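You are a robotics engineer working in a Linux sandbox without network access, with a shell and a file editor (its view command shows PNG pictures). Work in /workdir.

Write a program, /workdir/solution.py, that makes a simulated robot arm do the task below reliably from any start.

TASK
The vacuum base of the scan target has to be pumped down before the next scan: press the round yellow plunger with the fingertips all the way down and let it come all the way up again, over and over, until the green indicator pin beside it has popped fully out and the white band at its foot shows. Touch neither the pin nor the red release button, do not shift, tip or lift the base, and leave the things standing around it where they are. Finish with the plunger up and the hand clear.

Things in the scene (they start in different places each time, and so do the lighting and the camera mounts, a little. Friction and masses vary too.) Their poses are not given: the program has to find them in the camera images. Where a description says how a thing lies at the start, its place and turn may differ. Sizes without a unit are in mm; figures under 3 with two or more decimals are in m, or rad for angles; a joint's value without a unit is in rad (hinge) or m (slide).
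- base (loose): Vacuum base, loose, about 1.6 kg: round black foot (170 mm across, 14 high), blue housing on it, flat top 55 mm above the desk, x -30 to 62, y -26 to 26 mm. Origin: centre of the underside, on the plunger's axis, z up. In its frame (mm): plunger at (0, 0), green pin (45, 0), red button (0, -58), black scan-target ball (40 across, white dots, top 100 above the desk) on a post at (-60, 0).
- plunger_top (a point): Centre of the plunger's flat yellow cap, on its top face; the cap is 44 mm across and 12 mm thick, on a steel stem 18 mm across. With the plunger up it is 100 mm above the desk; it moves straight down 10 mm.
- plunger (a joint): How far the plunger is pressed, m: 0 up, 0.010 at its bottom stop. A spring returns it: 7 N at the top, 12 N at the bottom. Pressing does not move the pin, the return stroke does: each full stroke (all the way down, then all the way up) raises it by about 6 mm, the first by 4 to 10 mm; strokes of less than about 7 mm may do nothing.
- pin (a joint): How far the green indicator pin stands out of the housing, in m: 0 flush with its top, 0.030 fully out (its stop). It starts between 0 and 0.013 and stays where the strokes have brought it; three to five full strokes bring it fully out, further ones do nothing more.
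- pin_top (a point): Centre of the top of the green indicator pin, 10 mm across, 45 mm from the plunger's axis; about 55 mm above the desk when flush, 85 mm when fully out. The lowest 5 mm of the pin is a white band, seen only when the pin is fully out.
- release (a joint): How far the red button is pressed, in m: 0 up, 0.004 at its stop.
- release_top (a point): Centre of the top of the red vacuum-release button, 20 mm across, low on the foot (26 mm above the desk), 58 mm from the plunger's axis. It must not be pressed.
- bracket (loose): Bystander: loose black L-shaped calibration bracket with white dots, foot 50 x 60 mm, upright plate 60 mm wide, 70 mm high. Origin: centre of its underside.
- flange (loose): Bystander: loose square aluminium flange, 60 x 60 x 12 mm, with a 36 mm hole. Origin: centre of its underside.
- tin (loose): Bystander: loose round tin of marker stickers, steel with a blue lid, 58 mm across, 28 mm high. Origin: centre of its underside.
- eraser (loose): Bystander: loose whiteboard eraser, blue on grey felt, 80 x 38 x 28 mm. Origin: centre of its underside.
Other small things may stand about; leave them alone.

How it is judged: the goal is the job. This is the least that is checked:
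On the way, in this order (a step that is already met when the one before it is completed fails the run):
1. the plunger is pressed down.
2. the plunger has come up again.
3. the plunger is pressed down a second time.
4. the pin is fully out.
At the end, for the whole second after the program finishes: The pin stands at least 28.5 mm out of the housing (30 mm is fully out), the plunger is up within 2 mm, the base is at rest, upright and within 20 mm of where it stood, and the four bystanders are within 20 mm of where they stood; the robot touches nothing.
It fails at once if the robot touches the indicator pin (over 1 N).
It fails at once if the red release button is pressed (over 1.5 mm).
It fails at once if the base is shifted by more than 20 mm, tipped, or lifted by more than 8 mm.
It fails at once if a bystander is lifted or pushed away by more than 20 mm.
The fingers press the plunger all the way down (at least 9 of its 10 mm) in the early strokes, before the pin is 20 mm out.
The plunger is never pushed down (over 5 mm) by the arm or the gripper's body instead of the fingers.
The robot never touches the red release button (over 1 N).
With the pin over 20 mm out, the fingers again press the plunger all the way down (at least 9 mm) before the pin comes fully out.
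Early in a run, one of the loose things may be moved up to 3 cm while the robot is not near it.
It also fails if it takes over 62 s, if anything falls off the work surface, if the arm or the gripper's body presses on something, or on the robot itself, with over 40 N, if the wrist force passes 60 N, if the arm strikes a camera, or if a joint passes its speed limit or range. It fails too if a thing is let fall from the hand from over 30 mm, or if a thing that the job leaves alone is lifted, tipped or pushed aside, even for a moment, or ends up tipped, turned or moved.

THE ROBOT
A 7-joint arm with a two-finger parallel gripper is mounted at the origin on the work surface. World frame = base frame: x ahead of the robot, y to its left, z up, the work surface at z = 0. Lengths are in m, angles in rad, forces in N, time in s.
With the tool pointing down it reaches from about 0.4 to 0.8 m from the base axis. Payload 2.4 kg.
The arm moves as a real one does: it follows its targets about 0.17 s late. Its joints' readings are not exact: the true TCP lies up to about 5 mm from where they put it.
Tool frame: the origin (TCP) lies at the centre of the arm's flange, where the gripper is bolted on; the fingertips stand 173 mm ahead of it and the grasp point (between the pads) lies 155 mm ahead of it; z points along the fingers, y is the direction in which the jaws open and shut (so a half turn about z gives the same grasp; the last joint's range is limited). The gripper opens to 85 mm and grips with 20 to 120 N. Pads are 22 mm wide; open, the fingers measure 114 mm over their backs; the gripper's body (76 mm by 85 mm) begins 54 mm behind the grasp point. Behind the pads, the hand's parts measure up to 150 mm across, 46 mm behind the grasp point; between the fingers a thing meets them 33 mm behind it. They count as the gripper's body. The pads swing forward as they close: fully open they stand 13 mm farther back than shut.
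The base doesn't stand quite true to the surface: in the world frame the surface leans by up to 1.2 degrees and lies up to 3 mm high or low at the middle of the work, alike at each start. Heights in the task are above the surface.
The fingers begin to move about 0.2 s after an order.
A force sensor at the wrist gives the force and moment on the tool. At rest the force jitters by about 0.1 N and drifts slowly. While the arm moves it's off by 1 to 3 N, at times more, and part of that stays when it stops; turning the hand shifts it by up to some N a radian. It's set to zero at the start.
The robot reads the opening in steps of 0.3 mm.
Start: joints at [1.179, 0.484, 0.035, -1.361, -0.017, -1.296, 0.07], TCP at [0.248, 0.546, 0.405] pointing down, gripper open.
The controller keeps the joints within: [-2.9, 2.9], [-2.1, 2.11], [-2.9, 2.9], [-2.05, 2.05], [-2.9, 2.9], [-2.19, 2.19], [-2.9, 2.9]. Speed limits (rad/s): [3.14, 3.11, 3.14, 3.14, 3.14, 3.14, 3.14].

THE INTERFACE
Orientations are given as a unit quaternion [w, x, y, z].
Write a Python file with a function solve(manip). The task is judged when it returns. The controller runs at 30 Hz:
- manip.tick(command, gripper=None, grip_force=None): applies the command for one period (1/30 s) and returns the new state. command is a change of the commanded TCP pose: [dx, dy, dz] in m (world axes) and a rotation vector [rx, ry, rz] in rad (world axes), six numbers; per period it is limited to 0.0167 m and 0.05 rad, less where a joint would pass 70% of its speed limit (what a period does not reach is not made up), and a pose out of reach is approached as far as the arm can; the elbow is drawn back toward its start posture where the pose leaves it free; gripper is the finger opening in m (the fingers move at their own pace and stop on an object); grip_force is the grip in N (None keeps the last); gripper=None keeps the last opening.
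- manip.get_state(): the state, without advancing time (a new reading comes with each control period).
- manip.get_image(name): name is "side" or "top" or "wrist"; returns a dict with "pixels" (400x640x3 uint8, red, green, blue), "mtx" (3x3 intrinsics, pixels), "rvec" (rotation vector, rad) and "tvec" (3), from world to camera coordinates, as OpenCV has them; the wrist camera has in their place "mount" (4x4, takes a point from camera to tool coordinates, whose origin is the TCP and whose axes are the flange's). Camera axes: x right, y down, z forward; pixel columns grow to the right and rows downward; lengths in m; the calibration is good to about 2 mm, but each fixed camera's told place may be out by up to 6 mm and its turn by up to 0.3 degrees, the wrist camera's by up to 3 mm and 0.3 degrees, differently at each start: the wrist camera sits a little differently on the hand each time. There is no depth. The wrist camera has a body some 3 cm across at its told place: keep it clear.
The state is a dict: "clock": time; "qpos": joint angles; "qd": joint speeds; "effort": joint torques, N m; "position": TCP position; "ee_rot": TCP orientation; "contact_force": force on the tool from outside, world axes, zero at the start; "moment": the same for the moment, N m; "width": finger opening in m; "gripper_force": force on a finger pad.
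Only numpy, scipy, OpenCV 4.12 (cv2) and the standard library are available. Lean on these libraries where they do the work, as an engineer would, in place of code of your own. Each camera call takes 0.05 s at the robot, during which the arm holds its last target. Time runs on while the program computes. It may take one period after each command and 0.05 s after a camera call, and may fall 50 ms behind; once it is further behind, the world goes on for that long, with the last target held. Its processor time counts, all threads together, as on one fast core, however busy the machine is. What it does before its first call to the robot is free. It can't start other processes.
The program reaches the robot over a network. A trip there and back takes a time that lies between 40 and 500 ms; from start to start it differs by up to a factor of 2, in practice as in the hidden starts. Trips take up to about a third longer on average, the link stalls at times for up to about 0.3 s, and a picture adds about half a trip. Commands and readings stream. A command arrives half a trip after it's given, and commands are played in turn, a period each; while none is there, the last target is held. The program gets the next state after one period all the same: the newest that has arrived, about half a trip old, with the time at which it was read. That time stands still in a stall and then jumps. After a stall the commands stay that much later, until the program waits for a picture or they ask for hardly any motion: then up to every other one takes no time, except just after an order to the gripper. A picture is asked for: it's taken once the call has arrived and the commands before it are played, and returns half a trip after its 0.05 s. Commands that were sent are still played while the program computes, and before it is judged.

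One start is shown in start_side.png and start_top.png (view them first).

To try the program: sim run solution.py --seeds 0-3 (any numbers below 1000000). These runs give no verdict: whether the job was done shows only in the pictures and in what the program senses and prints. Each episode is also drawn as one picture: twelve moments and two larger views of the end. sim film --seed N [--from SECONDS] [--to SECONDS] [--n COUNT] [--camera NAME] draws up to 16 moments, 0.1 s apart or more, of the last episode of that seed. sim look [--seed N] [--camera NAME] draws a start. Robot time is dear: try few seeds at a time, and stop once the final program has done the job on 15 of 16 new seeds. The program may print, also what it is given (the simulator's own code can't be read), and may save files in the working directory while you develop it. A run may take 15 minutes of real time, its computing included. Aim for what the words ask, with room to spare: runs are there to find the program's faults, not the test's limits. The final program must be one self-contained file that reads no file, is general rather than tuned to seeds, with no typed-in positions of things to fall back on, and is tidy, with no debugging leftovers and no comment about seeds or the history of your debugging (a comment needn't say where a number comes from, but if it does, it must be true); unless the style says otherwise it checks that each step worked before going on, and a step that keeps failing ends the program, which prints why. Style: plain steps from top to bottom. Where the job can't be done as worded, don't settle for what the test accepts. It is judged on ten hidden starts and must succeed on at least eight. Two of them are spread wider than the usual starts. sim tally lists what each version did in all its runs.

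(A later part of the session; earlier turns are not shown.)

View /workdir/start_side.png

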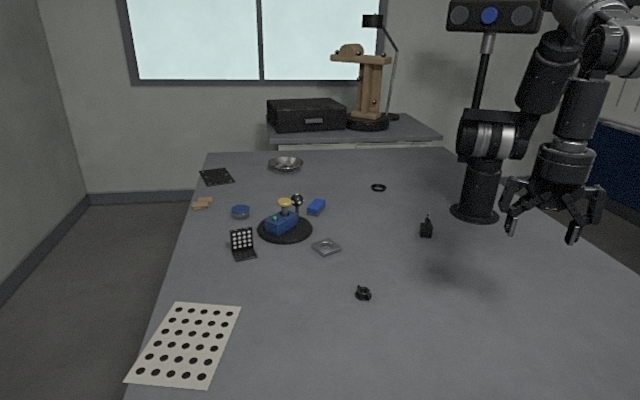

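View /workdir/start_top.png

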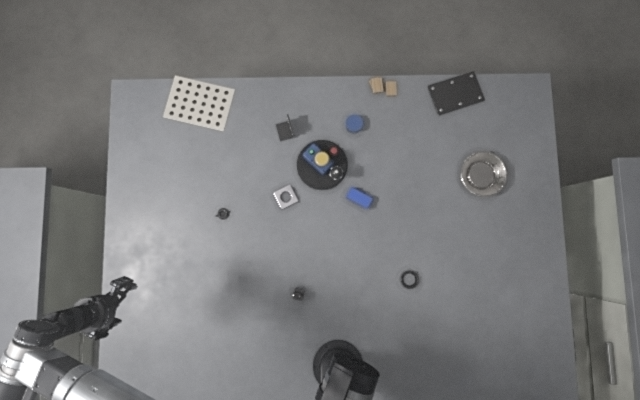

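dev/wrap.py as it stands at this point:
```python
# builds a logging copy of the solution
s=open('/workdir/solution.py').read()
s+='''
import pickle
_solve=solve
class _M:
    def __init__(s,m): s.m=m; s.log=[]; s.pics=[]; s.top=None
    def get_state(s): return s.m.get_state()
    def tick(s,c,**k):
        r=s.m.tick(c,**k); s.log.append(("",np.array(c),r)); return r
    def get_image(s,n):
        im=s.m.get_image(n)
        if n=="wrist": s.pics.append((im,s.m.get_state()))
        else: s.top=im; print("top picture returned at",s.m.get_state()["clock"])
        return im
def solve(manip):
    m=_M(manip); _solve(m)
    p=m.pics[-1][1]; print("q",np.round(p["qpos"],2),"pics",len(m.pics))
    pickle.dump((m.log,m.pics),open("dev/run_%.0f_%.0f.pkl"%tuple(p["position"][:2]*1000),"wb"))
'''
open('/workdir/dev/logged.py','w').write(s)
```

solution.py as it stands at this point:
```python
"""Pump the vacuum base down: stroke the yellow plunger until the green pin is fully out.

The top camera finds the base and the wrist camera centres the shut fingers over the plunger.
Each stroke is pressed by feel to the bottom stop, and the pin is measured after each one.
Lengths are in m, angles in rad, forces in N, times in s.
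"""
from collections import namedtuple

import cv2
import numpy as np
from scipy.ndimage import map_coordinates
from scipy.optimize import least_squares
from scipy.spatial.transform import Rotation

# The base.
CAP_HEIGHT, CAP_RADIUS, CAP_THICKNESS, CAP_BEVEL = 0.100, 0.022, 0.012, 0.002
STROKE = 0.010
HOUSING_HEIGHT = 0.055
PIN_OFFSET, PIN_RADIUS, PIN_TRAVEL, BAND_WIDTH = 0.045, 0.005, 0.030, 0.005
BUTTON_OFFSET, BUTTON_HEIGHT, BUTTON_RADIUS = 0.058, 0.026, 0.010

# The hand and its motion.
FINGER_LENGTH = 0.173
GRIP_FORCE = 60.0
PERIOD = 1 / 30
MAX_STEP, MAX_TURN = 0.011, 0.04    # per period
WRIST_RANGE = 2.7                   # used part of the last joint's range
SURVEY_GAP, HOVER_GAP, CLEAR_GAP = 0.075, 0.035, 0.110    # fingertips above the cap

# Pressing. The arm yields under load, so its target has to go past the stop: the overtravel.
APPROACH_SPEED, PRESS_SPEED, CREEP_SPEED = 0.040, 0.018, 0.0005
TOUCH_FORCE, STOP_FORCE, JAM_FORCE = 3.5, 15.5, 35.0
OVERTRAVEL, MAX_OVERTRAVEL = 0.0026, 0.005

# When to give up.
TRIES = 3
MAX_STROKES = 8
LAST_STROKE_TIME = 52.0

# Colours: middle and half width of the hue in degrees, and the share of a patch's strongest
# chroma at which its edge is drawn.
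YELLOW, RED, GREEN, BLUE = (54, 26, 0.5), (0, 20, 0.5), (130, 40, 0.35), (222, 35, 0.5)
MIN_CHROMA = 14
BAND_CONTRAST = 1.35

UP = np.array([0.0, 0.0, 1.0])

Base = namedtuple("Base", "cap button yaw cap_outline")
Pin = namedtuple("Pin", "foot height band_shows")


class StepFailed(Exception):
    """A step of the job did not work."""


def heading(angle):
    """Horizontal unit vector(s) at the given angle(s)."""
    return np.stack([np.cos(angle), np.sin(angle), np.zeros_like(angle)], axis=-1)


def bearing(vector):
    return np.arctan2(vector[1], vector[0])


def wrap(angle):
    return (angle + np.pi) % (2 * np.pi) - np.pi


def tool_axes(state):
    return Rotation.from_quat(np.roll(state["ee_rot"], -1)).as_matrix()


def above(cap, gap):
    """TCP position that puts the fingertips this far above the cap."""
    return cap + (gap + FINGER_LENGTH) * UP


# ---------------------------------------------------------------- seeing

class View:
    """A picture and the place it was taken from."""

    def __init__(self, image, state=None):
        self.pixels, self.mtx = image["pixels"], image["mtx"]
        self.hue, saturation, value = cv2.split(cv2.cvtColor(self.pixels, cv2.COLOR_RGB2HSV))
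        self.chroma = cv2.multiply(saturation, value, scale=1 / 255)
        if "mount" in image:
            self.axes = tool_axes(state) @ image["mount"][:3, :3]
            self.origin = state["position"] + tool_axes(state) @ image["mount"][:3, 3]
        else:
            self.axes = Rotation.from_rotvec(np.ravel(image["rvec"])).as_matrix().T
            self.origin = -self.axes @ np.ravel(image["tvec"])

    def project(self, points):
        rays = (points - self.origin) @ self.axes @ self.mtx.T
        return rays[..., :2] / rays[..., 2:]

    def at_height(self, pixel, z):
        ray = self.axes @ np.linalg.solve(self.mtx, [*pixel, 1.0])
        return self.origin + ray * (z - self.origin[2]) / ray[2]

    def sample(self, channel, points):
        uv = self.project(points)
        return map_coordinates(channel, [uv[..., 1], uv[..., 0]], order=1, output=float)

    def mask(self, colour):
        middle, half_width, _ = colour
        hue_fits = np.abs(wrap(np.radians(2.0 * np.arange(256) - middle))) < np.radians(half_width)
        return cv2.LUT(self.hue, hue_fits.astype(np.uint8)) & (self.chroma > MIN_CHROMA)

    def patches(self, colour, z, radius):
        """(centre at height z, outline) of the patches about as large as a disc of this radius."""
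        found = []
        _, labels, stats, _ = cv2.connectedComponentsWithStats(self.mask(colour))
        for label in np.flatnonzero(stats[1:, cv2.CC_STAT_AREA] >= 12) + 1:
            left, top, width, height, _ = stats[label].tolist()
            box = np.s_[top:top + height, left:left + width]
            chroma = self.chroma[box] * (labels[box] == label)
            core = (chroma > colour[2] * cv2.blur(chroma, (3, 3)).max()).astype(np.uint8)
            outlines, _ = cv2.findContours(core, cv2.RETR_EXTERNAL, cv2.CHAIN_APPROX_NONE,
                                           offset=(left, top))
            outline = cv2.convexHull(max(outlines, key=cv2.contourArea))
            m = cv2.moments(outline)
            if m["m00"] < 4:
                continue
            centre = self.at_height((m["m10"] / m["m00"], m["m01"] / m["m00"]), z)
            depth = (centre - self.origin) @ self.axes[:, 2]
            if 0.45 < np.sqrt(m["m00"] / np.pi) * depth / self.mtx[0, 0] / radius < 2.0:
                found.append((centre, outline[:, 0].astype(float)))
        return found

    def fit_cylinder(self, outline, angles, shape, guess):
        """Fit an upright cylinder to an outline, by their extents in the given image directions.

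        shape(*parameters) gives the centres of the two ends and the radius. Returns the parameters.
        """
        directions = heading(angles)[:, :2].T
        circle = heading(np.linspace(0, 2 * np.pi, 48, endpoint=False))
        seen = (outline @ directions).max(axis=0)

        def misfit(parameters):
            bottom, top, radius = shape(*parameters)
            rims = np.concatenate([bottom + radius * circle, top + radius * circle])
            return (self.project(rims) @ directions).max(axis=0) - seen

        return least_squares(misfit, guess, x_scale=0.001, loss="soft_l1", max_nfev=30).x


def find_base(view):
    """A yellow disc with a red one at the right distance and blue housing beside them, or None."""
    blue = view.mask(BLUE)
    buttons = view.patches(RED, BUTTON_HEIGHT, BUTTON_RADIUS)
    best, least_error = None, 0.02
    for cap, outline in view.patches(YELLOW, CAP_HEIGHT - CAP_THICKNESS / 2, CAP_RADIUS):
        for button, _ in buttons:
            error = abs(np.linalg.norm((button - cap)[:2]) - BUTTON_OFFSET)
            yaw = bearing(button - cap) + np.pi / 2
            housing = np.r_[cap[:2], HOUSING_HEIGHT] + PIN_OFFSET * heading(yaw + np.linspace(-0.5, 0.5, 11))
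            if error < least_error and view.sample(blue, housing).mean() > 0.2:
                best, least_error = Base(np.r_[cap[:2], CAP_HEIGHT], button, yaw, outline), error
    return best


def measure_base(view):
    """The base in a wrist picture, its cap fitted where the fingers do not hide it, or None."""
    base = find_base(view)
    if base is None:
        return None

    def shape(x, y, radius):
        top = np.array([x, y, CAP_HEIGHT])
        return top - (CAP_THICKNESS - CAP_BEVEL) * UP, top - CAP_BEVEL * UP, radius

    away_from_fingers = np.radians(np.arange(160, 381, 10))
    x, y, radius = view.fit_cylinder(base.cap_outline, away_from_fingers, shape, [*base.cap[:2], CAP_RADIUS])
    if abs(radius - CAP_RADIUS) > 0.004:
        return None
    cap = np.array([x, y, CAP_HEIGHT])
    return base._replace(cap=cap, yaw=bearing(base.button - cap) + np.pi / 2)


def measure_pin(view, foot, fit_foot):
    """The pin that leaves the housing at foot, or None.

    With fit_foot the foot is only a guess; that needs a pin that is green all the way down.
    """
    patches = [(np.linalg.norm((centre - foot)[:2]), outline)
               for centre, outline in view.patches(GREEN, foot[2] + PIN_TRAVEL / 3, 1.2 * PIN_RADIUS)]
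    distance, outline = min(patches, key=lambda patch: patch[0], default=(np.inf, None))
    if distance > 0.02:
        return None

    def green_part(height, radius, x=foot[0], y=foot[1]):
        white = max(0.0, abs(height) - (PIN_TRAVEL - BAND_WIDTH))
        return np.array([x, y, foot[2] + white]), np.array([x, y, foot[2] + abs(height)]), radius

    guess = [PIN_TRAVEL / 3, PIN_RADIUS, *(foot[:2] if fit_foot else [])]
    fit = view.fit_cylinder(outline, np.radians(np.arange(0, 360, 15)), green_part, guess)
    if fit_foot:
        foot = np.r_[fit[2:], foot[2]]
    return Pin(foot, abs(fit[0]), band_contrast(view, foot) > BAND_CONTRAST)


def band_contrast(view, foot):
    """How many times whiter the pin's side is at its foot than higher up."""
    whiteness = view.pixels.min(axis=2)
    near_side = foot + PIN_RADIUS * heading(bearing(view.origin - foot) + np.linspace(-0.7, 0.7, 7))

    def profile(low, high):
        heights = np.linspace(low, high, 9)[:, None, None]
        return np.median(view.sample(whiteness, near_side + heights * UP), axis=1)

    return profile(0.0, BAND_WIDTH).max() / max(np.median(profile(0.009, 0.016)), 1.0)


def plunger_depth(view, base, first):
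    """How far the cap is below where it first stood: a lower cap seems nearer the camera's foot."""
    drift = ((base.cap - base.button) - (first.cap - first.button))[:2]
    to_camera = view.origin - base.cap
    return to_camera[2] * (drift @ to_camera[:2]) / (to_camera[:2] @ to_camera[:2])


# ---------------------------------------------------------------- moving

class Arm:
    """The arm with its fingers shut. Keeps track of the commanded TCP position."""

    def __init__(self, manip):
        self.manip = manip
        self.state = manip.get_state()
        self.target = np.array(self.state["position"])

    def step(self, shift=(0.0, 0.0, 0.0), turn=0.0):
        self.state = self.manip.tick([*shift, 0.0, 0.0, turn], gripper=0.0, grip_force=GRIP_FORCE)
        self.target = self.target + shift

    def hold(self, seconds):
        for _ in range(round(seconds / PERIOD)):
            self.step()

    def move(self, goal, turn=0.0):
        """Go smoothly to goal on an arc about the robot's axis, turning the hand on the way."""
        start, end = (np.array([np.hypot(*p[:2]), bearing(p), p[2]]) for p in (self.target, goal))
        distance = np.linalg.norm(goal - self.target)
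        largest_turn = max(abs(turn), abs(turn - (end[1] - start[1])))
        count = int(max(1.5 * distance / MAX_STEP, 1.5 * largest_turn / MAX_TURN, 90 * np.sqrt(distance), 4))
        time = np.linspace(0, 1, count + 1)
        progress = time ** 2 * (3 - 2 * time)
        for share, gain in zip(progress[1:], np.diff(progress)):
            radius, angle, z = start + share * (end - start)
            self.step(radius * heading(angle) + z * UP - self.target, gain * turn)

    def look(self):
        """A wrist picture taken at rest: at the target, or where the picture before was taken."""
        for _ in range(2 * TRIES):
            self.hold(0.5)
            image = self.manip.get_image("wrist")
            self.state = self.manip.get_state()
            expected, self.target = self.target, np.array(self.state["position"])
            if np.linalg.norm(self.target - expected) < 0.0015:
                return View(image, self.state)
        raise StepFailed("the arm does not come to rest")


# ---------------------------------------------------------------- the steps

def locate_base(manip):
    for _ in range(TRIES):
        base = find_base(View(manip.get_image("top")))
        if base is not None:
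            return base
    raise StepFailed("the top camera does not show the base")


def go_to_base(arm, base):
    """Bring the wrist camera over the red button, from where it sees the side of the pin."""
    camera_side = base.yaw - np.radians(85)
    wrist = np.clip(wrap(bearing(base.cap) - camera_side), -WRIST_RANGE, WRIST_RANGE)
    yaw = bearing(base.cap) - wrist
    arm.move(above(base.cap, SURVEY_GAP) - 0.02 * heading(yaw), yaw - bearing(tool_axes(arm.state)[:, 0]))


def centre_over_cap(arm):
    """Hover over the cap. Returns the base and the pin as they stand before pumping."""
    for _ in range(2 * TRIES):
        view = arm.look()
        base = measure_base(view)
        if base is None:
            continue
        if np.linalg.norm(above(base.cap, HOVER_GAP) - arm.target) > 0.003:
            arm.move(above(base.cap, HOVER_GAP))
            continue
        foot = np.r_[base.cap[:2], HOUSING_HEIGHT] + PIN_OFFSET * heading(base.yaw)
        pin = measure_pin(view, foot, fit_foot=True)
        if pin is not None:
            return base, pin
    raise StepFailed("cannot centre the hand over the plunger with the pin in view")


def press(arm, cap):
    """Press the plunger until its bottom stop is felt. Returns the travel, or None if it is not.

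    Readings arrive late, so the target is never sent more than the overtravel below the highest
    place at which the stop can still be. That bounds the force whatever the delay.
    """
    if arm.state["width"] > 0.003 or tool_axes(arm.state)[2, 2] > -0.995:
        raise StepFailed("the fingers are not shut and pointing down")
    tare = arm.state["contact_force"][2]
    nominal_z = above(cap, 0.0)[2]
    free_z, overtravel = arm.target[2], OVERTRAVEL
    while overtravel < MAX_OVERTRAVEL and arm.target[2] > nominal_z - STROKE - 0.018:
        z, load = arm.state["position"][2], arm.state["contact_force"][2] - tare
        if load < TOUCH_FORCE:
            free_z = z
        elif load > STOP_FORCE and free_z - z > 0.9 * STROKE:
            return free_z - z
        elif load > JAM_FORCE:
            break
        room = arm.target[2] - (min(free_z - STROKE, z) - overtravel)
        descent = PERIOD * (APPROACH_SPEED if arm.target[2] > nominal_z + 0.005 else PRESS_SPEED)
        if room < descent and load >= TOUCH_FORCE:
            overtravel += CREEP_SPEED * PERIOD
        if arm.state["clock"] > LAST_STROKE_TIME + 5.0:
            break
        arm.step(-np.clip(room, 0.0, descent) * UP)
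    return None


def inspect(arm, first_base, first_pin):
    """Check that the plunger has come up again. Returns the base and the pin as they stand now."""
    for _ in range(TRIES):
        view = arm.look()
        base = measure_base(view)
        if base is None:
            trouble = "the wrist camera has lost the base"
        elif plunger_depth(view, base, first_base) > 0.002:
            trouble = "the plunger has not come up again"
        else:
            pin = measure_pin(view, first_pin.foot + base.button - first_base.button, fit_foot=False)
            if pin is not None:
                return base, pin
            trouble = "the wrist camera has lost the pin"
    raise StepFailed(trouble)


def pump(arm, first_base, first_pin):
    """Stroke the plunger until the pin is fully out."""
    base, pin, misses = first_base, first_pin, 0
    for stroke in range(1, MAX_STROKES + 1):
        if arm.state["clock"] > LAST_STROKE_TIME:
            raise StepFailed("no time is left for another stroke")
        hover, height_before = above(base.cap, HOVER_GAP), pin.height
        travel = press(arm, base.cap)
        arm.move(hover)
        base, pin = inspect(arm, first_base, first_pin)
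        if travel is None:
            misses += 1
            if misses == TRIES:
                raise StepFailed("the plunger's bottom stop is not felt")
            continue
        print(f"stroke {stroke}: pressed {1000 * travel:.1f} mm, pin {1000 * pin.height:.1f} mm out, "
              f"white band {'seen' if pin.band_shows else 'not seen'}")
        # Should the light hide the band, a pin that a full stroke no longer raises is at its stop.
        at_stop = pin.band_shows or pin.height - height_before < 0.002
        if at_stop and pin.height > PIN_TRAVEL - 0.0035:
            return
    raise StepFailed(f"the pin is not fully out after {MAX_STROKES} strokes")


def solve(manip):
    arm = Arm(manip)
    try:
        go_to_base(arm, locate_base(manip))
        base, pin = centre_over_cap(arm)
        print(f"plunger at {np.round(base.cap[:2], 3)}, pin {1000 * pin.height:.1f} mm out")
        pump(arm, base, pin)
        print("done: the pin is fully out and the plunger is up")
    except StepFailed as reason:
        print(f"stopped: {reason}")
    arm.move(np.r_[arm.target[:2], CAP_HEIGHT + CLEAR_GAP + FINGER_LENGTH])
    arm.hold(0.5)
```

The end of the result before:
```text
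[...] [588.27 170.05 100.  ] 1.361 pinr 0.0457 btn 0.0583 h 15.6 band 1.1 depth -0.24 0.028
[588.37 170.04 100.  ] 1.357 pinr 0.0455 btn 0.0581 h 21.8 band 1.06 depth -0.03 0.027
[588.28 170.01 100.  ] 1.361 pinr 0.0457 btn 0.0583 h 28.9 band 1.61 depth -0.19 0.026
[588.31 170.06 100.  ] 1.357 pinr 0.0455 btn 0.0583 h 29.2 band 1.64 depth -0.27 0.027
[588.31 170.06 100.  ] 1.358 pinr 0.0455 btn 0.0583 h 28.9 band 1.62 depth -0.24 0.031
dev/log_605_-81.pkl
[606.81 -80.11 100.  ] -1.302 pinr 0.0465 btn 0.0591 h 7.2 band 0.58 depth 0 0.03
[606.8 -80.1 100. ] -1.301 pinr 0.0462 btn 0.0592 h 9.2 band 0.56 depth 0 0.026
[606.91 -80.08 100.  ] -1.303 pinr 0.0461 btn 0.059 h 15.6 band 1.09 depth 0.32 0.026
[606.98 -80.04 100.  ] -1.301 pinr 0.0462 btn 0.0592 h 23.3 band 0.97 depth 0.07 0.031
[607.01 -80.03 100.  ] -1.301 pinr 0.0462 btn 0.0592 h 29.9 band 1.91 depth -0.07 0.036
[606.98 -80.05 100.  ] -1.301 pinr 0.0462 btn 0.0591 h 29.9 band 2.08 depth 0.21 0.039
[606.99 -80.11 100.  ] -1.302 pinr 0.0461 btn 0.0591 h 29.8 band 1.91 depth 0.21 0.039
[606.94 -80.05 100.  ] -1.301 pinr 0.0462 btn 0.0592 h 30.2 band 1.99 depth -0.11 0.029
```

```bash
cd /workdir; python3 - <<'E'
s=open('solution.py').read()
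s=s.replace('''        if arm.state["clock"] > LAST_STROKE_TIME + 5.0:
            break
''','')
open('solution.py','w').write(s)
E
python3 dev/wrap.py; sim run dev/logged.py --seeds 3-6
```

```text
seed 3: ran (22.07 s)
  peaks (forces smoothed over 0.04 s; joint_speed as a share of its limit): {'wrist_N': 30.83, 'joint_speed': 0.17}
  printed:
    top picture returned at 0.1833
    plunger at [ 0.49 -0.1 ], pin 2.8 mm out
    stroke 1: pressed 10.2 mm, pin 9.8 mm out, white band not seen
    stroke 2: pressed 10.4 mm, pin 16.2 mm out, white band not seen
    stroke 3: pressed 10.1 mm, pin 22.3 mm out, white band not seen
    stroke 4: pressed 10.2 mm, pin 29.0 mm out, white band seen
    done: the pin is fully out and the plunger is up
    q [-0.08  0.39 -0.07 -1.77  0.03 -0.98 -0.92] pics 6
seed 4: ran (24.51 s)
  peaks (forces smoothed over 0.04 s; joint_speed as a share of its limit): {'wrist_N': 26.3, 'joint_speed': 0.16}
  printed:
    top picture returned at 0.125
    plunger at [ 0.592 -0.016], pin 2.7 mm out
    stroke 1: pressed 10.4 mm, pin 13.2 mm out, white band not seen
    stroke 2: pressed 10.5 mm, pin 19.1 mm out, white band not seen
    stroke 3: pressed 10.5 mm, pin 26.3 mm out, white band not seen
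    stroke 4: pressed 10.5 mm, pin 26.4 mm out, white band not seen
    stroke 5: pressed 10.4 mm, pin 26.8 mm out, white band not seen
    done: the pin is fully out and the plunger is up
    q [ 0.03  0.56  0.01 -1.51 -0.01 -1.08  1.26] pics 7
seed 5: ran (19.97 s)
  peaks (forces smoothed over 0.04 s; joint_speed as a share of its limit): {'wrist_N': 25.01, 'joint_speed': 0.15}
  printed:
    top picture returned at 0.1167
    plunger at [0.674 0.033], pin 7.0 mm out
    stroke 1: pressed 10.7 mm, pin 13.1 mm out, white band not seen
    stroke 2: pressed 10.1 mm, pin 19.7 mm out, white band not seen
    stroke 3: pressed 10.1 mm, pin 27.2 mm out, white band seen
    done: the pin is fully out and the plunger is up
    q [ 0.05  0.72  0.08 -1.22 -0.06 -1.2   0.61] pics 5
seed 6: ran (22.16 s)
  peaks (forces smoothed over 0.04 s; joint_speed as a share of its limit): {'wrist_N': 30.59, 'joint_speed': 0.17}
  printed:
    top picture returned at 0.1583
    plunger at [ 0.542 -0.152], pin 1.4 mm out
    stroke 1: pressed 10.4 mm, pin 13.3 mm out, white band not seen
    stroke 2: pressed 10.5 mm, pin 19.7 mm out, white band not seen
    stroke 3: pressed 10.1 mm, pin 25.6 mm out, white band not seen
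    stroke 4: pressed 10.2 mm, pin 30.7 mm out, white band seen
    done: the pin is fully out and the plunger is up
    q [-0.2   0.5  -0.01 -1.59  0.01 -1.05 -0.08] pics 6
seed 3 drawn, picture: /workdir/pics/film_7_3.png
seed 4 drawn, picture: /workdir/pics/film_7_4.png
seed 5 drawn, picture: /workdir/pics/film_7_5.png
seed 6 drawn, picture: /workdir/pics/film_7_6.png
4 run
```

```bash
cd /workdir; cat > dev/pins.py <<'E'
import sys,pickle,time,numpy as np; sys.path.insert(0,'.')
from solution import *
import solution
rows=[]
for f in sys.argv[1:]:
    log,pics=pickle.load(open(f,"rb")); b0=None; r=[]
    for i,(im,s) in list(enumerate(pics))[1:]:
        v=View(im,s); b=measure_base(v)
        if b0 is None: p=measure_pin(v,np.r_[b.cap[:2],.055]+PIN_OFFSET*heading(b.yaw),True); b0,p0=b,p
        else: p=measure_pin(v,p0.foot+b.button-b0.button,False)
        S=5; big=cv2.resize(v.pixels[:,:,::-1],None,fx=S,fy=S,interpolation=cv2.INTER_CUBIC)
        def dr(p,c): cv2.polylines(big,[np.round((p+.5)*S-.5).astype(np.int32)],True,c,1)
        rim=heading(np.linspace(0,6.283,40))*.005
        dr(v.project(p.foot+rim),(0,0,255)); dr(v.project(p.foot+rim+p.height*UP),(255,0,255))
        c=(v.project(p.foot+.013*UP)*S).astype(int); cr=big[c[1]-110:c[1]+110,c[0]-100:c[0]+100].copy()
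        cv2.putText(cr,"%.1f %.2f"%(p.height*1000,band_contrast(v,p.foot)),(2,14),0,.5,(0,255,255),1); r.append(cr)
    r=(r+[np.zeros_like(r[0])]*7)[:7]; rows.append(np.hstack(r))
cv2.imwrite("dev/m.png",np.vstack(rows))
E
ls dev/run*; python3 dev/pins.py dev/run_*.pkl dev/log_*.pkl
```

View /workdir/dev/m.png

View /workdir/pics/film_7_4.png

```text
dev/run_490_-100.pkl
dev/run_543_-152.pkl
dev/run_592_-15.pkl
dev/run_674_33.pkl
```

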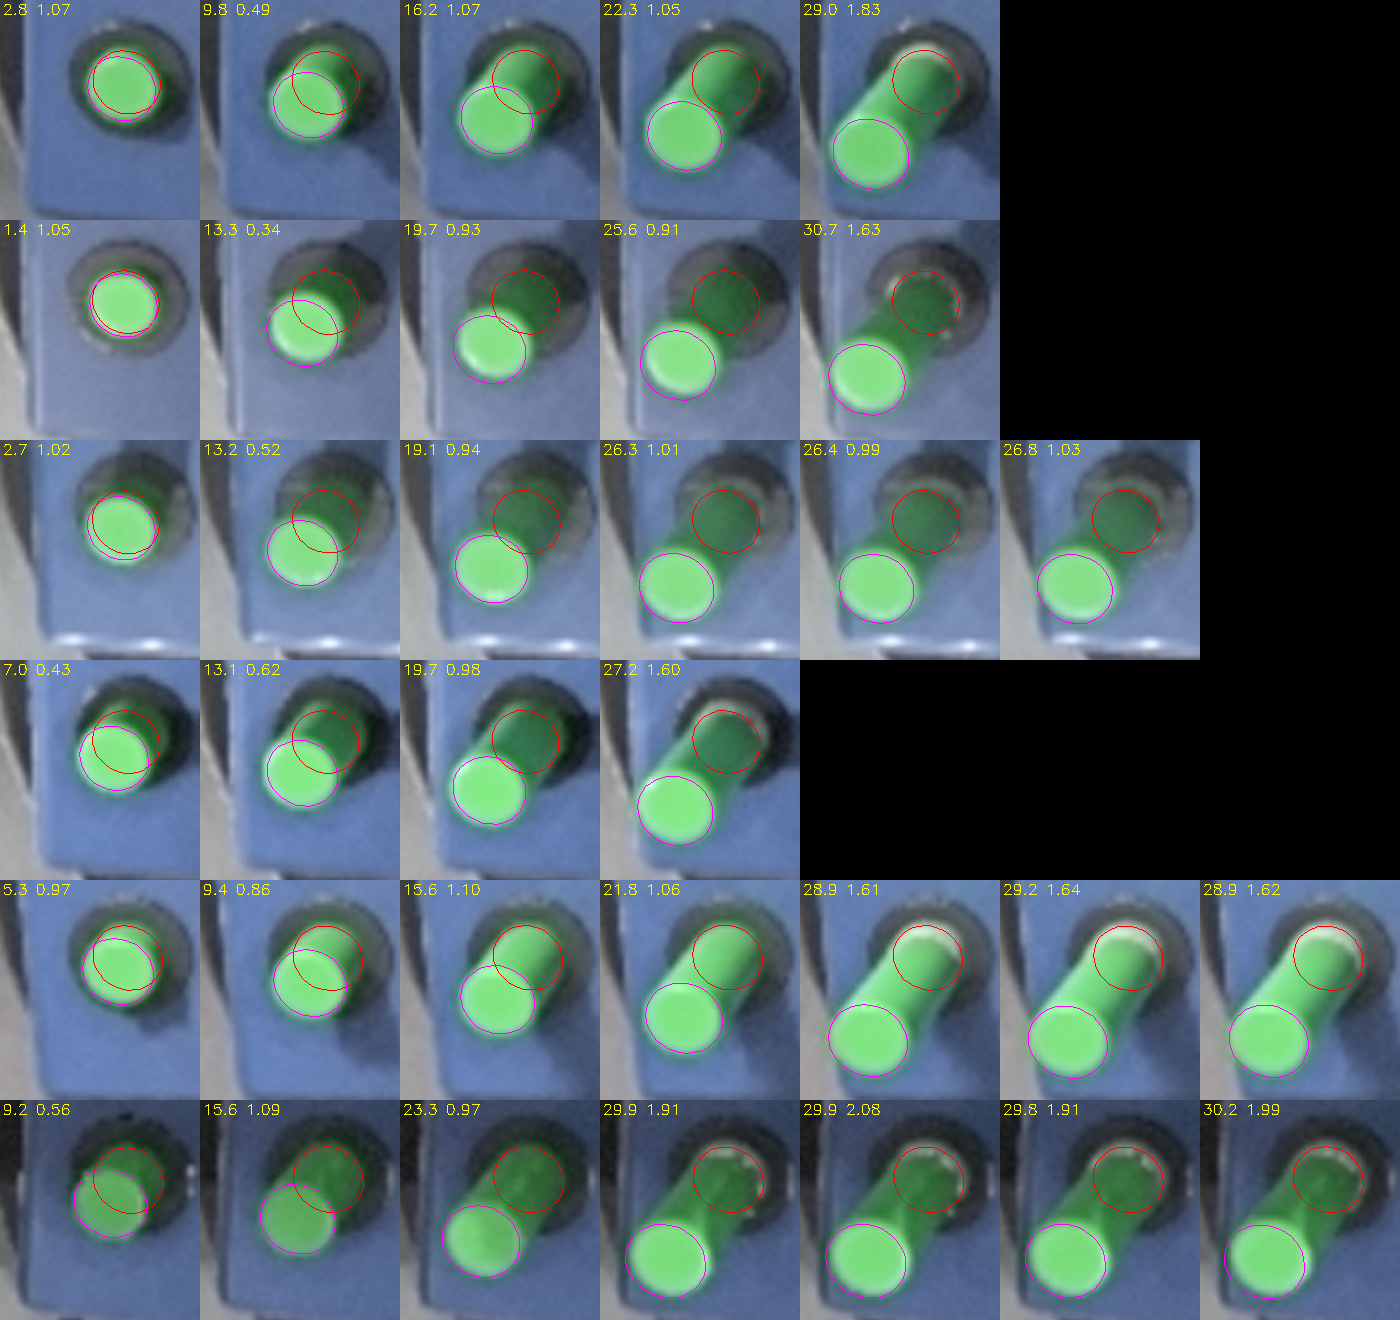

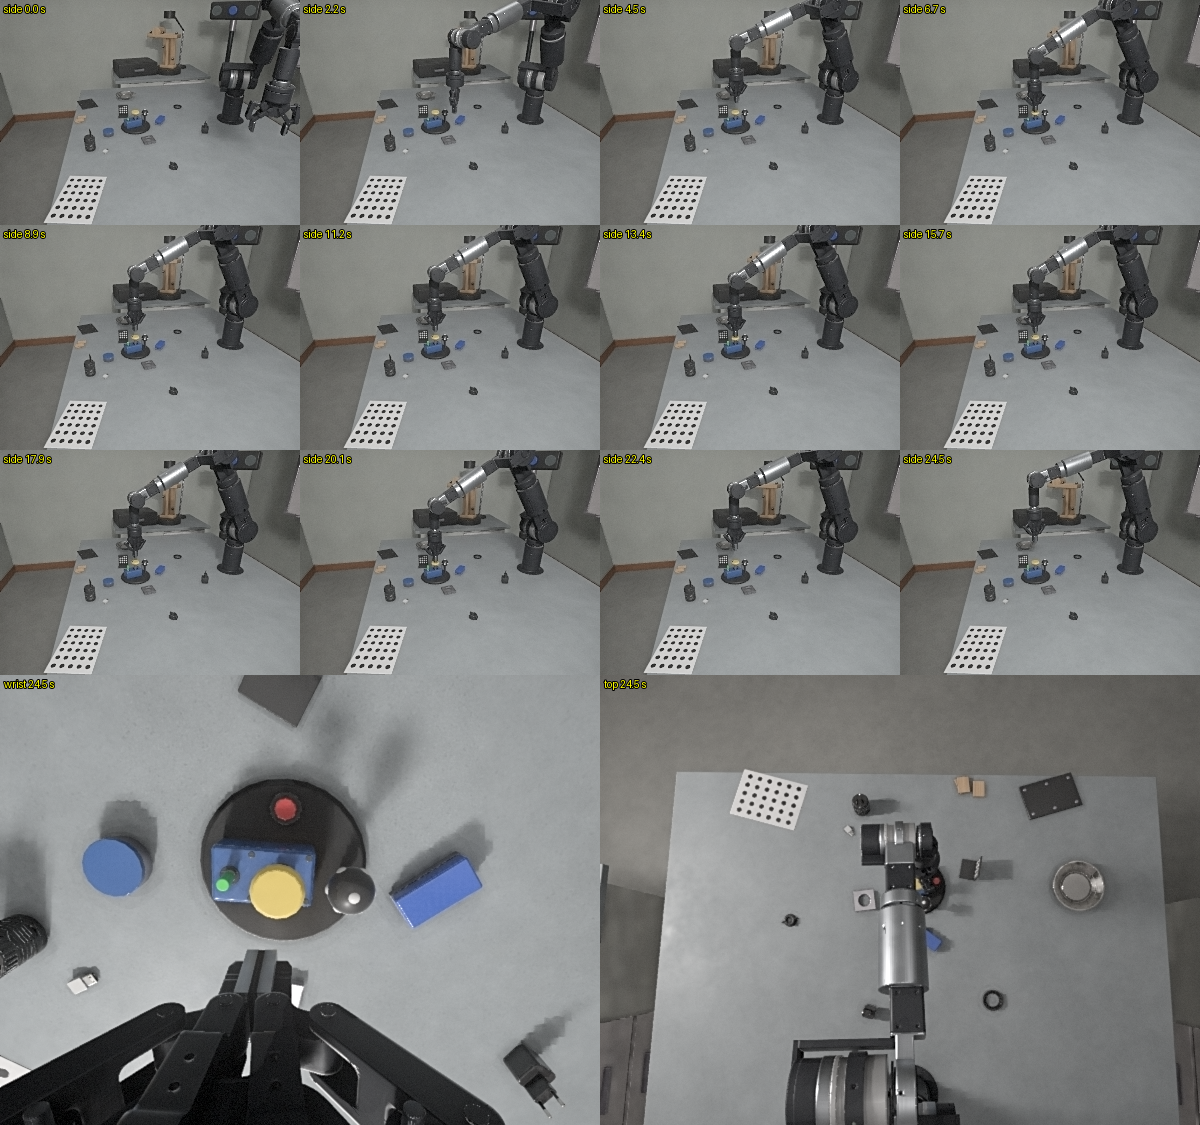

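```bash
cd /workdir; cat > dev/cmp.py <<'E'
import sys,pickle,glob,numpy as np; sys.path.insert(0,'.')
from solution import *
import solution
D=[pickle.load(open(f,"rb")) for f in sorted(glob.glob("dev/run_*.pkl")+glob.glob("dev/log_*.pkl"))]
for share,geo in ((.35,0),(.25,0),(.18,0),(.1,0),(.25,1)):
  solution.GREEN=(130,40,share); print(share,geo)
  for log,pics in D:
    b0=None; r=[]
    for i,(im,s) in list(enumerate(pics))[1:7]:
        v=View(im,s); b=measure_base(v)
        if b0 is None: p=measure_pin(v,np.r_[b.cap[:2],.055]+PIN_OFFSET*heading(b.yaw),not geo); b0,p0=b,p
        else: p=measure_pin(v,p0.foot+b.button-b0.button,False)
        r.append("%5.1f/%.2f"%(p.height*1000,band_contrast(v,p.foot)))
    print("  ",*r)
log=pickle.load(open("dev/run_490_-100.pkl","rb"))[0]; z=log[0][2]["position"][2]; n=0
for t,c,s in log:
    z+=c[2]
    if s["position"][2]<.277 and n<45: n+=1; print(round(s["clock"],2),round(z*1000,1),np.round(s["position"]*1000,2),np.round(s["contact_force"],1))
E
python3 dev/cmp.py
```

```text
0.35 0
     5.3/0.97   9.4/0.86  15.6/1.10  21.8/1.06  28.9/1.61  29.2/1.64
     9.2/0.56  15.6/1.09  23.3/0.97  29.9/1.91  29.9/2.08  29.8/1.91
     2.8/1.07   9.8/0.49  16.2/1.07  22.3/1.05  29.0/1.83
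     1.4/1.05  13.3/0.34  19.7/0.93  25.6/0.91  30.7/1.63
     2.7/1.02  13.2/0.52  19.1/0.94  26.3/1.01  26.4/0.99  26.8/1.03
     7.0/0.43  13.1/0.62  19.7/0.98  27.2/1.60
0.25 0
     4.4/0.95   8.5/0.85  14.9/1.10  21.1/1.06  28.5/1.61  29.0/1.64
     9.5/0.56  15.9/1.08  23.5/1.03  30.2/1.91  30.2/2.07  30.1/1.92
     3.0/1.07   9.0/0.50  15.5/1.06  21.6/1.05  28.7/1.86
     0.8/1.05  11.1/0.34  17.7/0.92  23.6/0.90  29.6/1.61
     2.9/0.90  13.2/0.74  19.1/0.95  26.5/1.15  26.7/1.18  26.8/1.19
     6.7/0.35  13.3/0.86  19.9/0.99  27.4/1.69
0.18 0
     4.4/0.89   8.3/0.85  14.5/1.10  20.8/1.06  28.9/1.61  29.3/1.64
     9.8/0.60  16.1/1.10  23.3/1.05  30.2/1.89  30.3/2.13  30.0/1.95
     1.5/1.07   7.7/0.49  14.4/1.07  20.3/1.05  27.7/1.82
     1.9/1.05  10.5/0.35  17.2/0.93  23.2/0.91  29.4/1.62
     4.0/0.58  14.1/1.04  20.0/0.94  27.4/1.36  27.7/1.38  27.6/1.33
     7.6/0.37  14.0/1.05  20.4/1.00  28.1/1.69
0.1 0
     4.8/0.84   8.7/0.85  14.9/1.09  21.2/1.07  29.0/1.61  29.4/1.64
     9.8/0.60  16.1/1.10  22.8/1.05  29.7/1.89  29.7/2.13  29.7/1.95
     1.1/1.07   7.3/0.47  13.8/1.07  19.6/1.04  27.4/1.82
     1.7/1.05  10.3/0.35  16.8/0.93  22.6/0.91  29.3/1.63
     4.4/0.49  14.3/1.02  20.2/0.94  27.5/1.39  27.5/1.41  27.9/1.36
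     8.2/0.37  14.5/1.05  20.9/1.02  28.5/1.75
0.25 1
     8.1/0.82  12.1/0.96  18.3/1.09  24.4/1.08  30.7/1.60  31.2/1.64
    10.2/0.56  16.3/1.03  23.9/1.01  30.3/1.71  30.5/1.85  30.3/1.66
     7.4/0.85  13.1/0.73  19.6/1.26  25.4/1.19  31.2/1.87
     3.5/1.03  13.7/0.42  20.2/0.94  25.8/0.88  31.1/1.61
     8.4/0.39  18.4/1.04  24.1/0.95  29.8/1.42  30.0/1.45  30.1/1.41
    11.8/0.40  18.1/1.04  24.7/1.02  30.3/1.87
6.77 270.5 [490.77 -99.49 276.99] [ 0.4 -0.  -0.1]
6.81 269.9 [490.78 -99.5  276.12] [ 0.2 -0.2 -0.1]
6.83 269.3 [490.79 -99.5  275.79] [ 0.  -0.4 -0.3]
6.86 268.7 [490.8  -99.5  275.17] [ 0.  -0.1 -0.3]
6.89 268.1 [490.82 -99.51 274.58] [ 0.2 -0.5 -0.3]
6.92 267.5 [490.84 -99.52 274.17] [-0.8  0.5  6.3]
6.96 266.9 [490.87 -99.53 273.79] [-1.7  0.6  6.6]
7.0 266.3 [490.86 -99.54 273.22] [-1.6  0.4  6.7]
7.03 265.7 [490.84 -99.54 272.69] [-1.8  0.3  6.7]
7.08 265.1 [490.83 -99.54 271.99] [-1.8  0.3  7.5]
7.11 264.5 [490.82 -99.54 271.42] [-1.7  0.5  7.7]
7.12 263.9 [490.82 -99.54 271.28] [-1.8  0.6  7.7]
7.15 263.3 [490.82 -99.54 270.71] [-1.7  0.5  7.8]
7.18 262.7 [490.82 -99.55 270.14] [-2.1  0.6  8.3]
7.23 262.1 [490.82 -99.55 269.29] [-2.   0.5  8.9]
7.28 261.9 [490.82 -99.56 268.57] [-2.4  0.7  9. ]
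7.31 261.9 [490.82 -99.56 268.  ] [-2.5  0.4  9.2]
7.32 261.9 [490.82 -99.56 267.85] [-2.6  0.6  9.3]
7.32 261.9 [490.82 -99.56 267.85] [-2.6  0.6  9.3]
7.4 261.8 [490.81 -99.57 266.41] [-2.7  0.7  9.7]
7.43 261.8 [490.81 -99.57 265.83] [-2.6  0.9 10.3]
7.47 261.8 [490.81 -99.57 265.13] [-2.6  0.9 10.8]
7.51 261.8 [490.81 -99.58 264.62] [-2.6  0.7 10.7]
7.53 261.8 [490.84 -99.59 264.38] [-3.6  1.3 19.7]
7.54 262.2 [490.85 -99.59 264.38] [-3.8  1.6 20.4]
7.58 263.2 [490.87 -99.6  264.35] [-4.5  2.3 22.8]
7.62 264.9 [490.89 -99.6  264.34] [-5.   2.3 23.7]
7.66 267.1 [490.91 -99.6  264.33] [-5.4  2.4 24.7]
7.71 269.7 [490.95 -99.6  264.32] [-6.2  2.6 26.3]
7.73 272.7 [490.96 -99.61 264.31] [-6.4  2.7 27. ]
7.78 276.0 [490.99 -99.61 264.31] [-7.1  2.8 28.1]
7.81 279.4 [491.01 -99.62 264.3 ] [-7.7  3.  29.2]
7.83 283.0 [491.03 -99.62 264.29] [-7.9  3.2 29.8]
7.88 286.7 [491.03 -99.61 264.32] [-7.3  3.  27.1]
7.91 290.3 [490.99 -99.59 264.4 ] [-5.7  1.9 17.6]
7.93 293.8 [490.95 -99.57 264.51] [-4.1  1.  10.6]
7.97 297.0 [490.87 -99.53 265.14] [-1.1  0.9 10. ]
8.01 300.0 [490.77 -99.49 266.17] [0.9 0.3 9.3]
8.04 302.7 [490.71 -99.44 267.76] [ 2.2 -0.3  3.8]
8.07 304.9 [490.69 -99.42 269.91] [ 3.  -0.6  3.1]
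8.11 306.5 [490.68 -99.42 272.52] [ 2.8 -0.7  2.2]
8.14 307.6 [490.44 -99.42 275.46] [ 0.1 -0.5 -0.1]
10.28 270.4 [490.39 -99.62 276.5 ] [ 0.2 -0.8 -0. ]
10.32 269.8 [490.4  -99.62 275.86] [ 0.  -0.8 -0.2]
10.35 269.2 [490.41 -99.62 275.26] [-0.  -0.5 -0.2]
```

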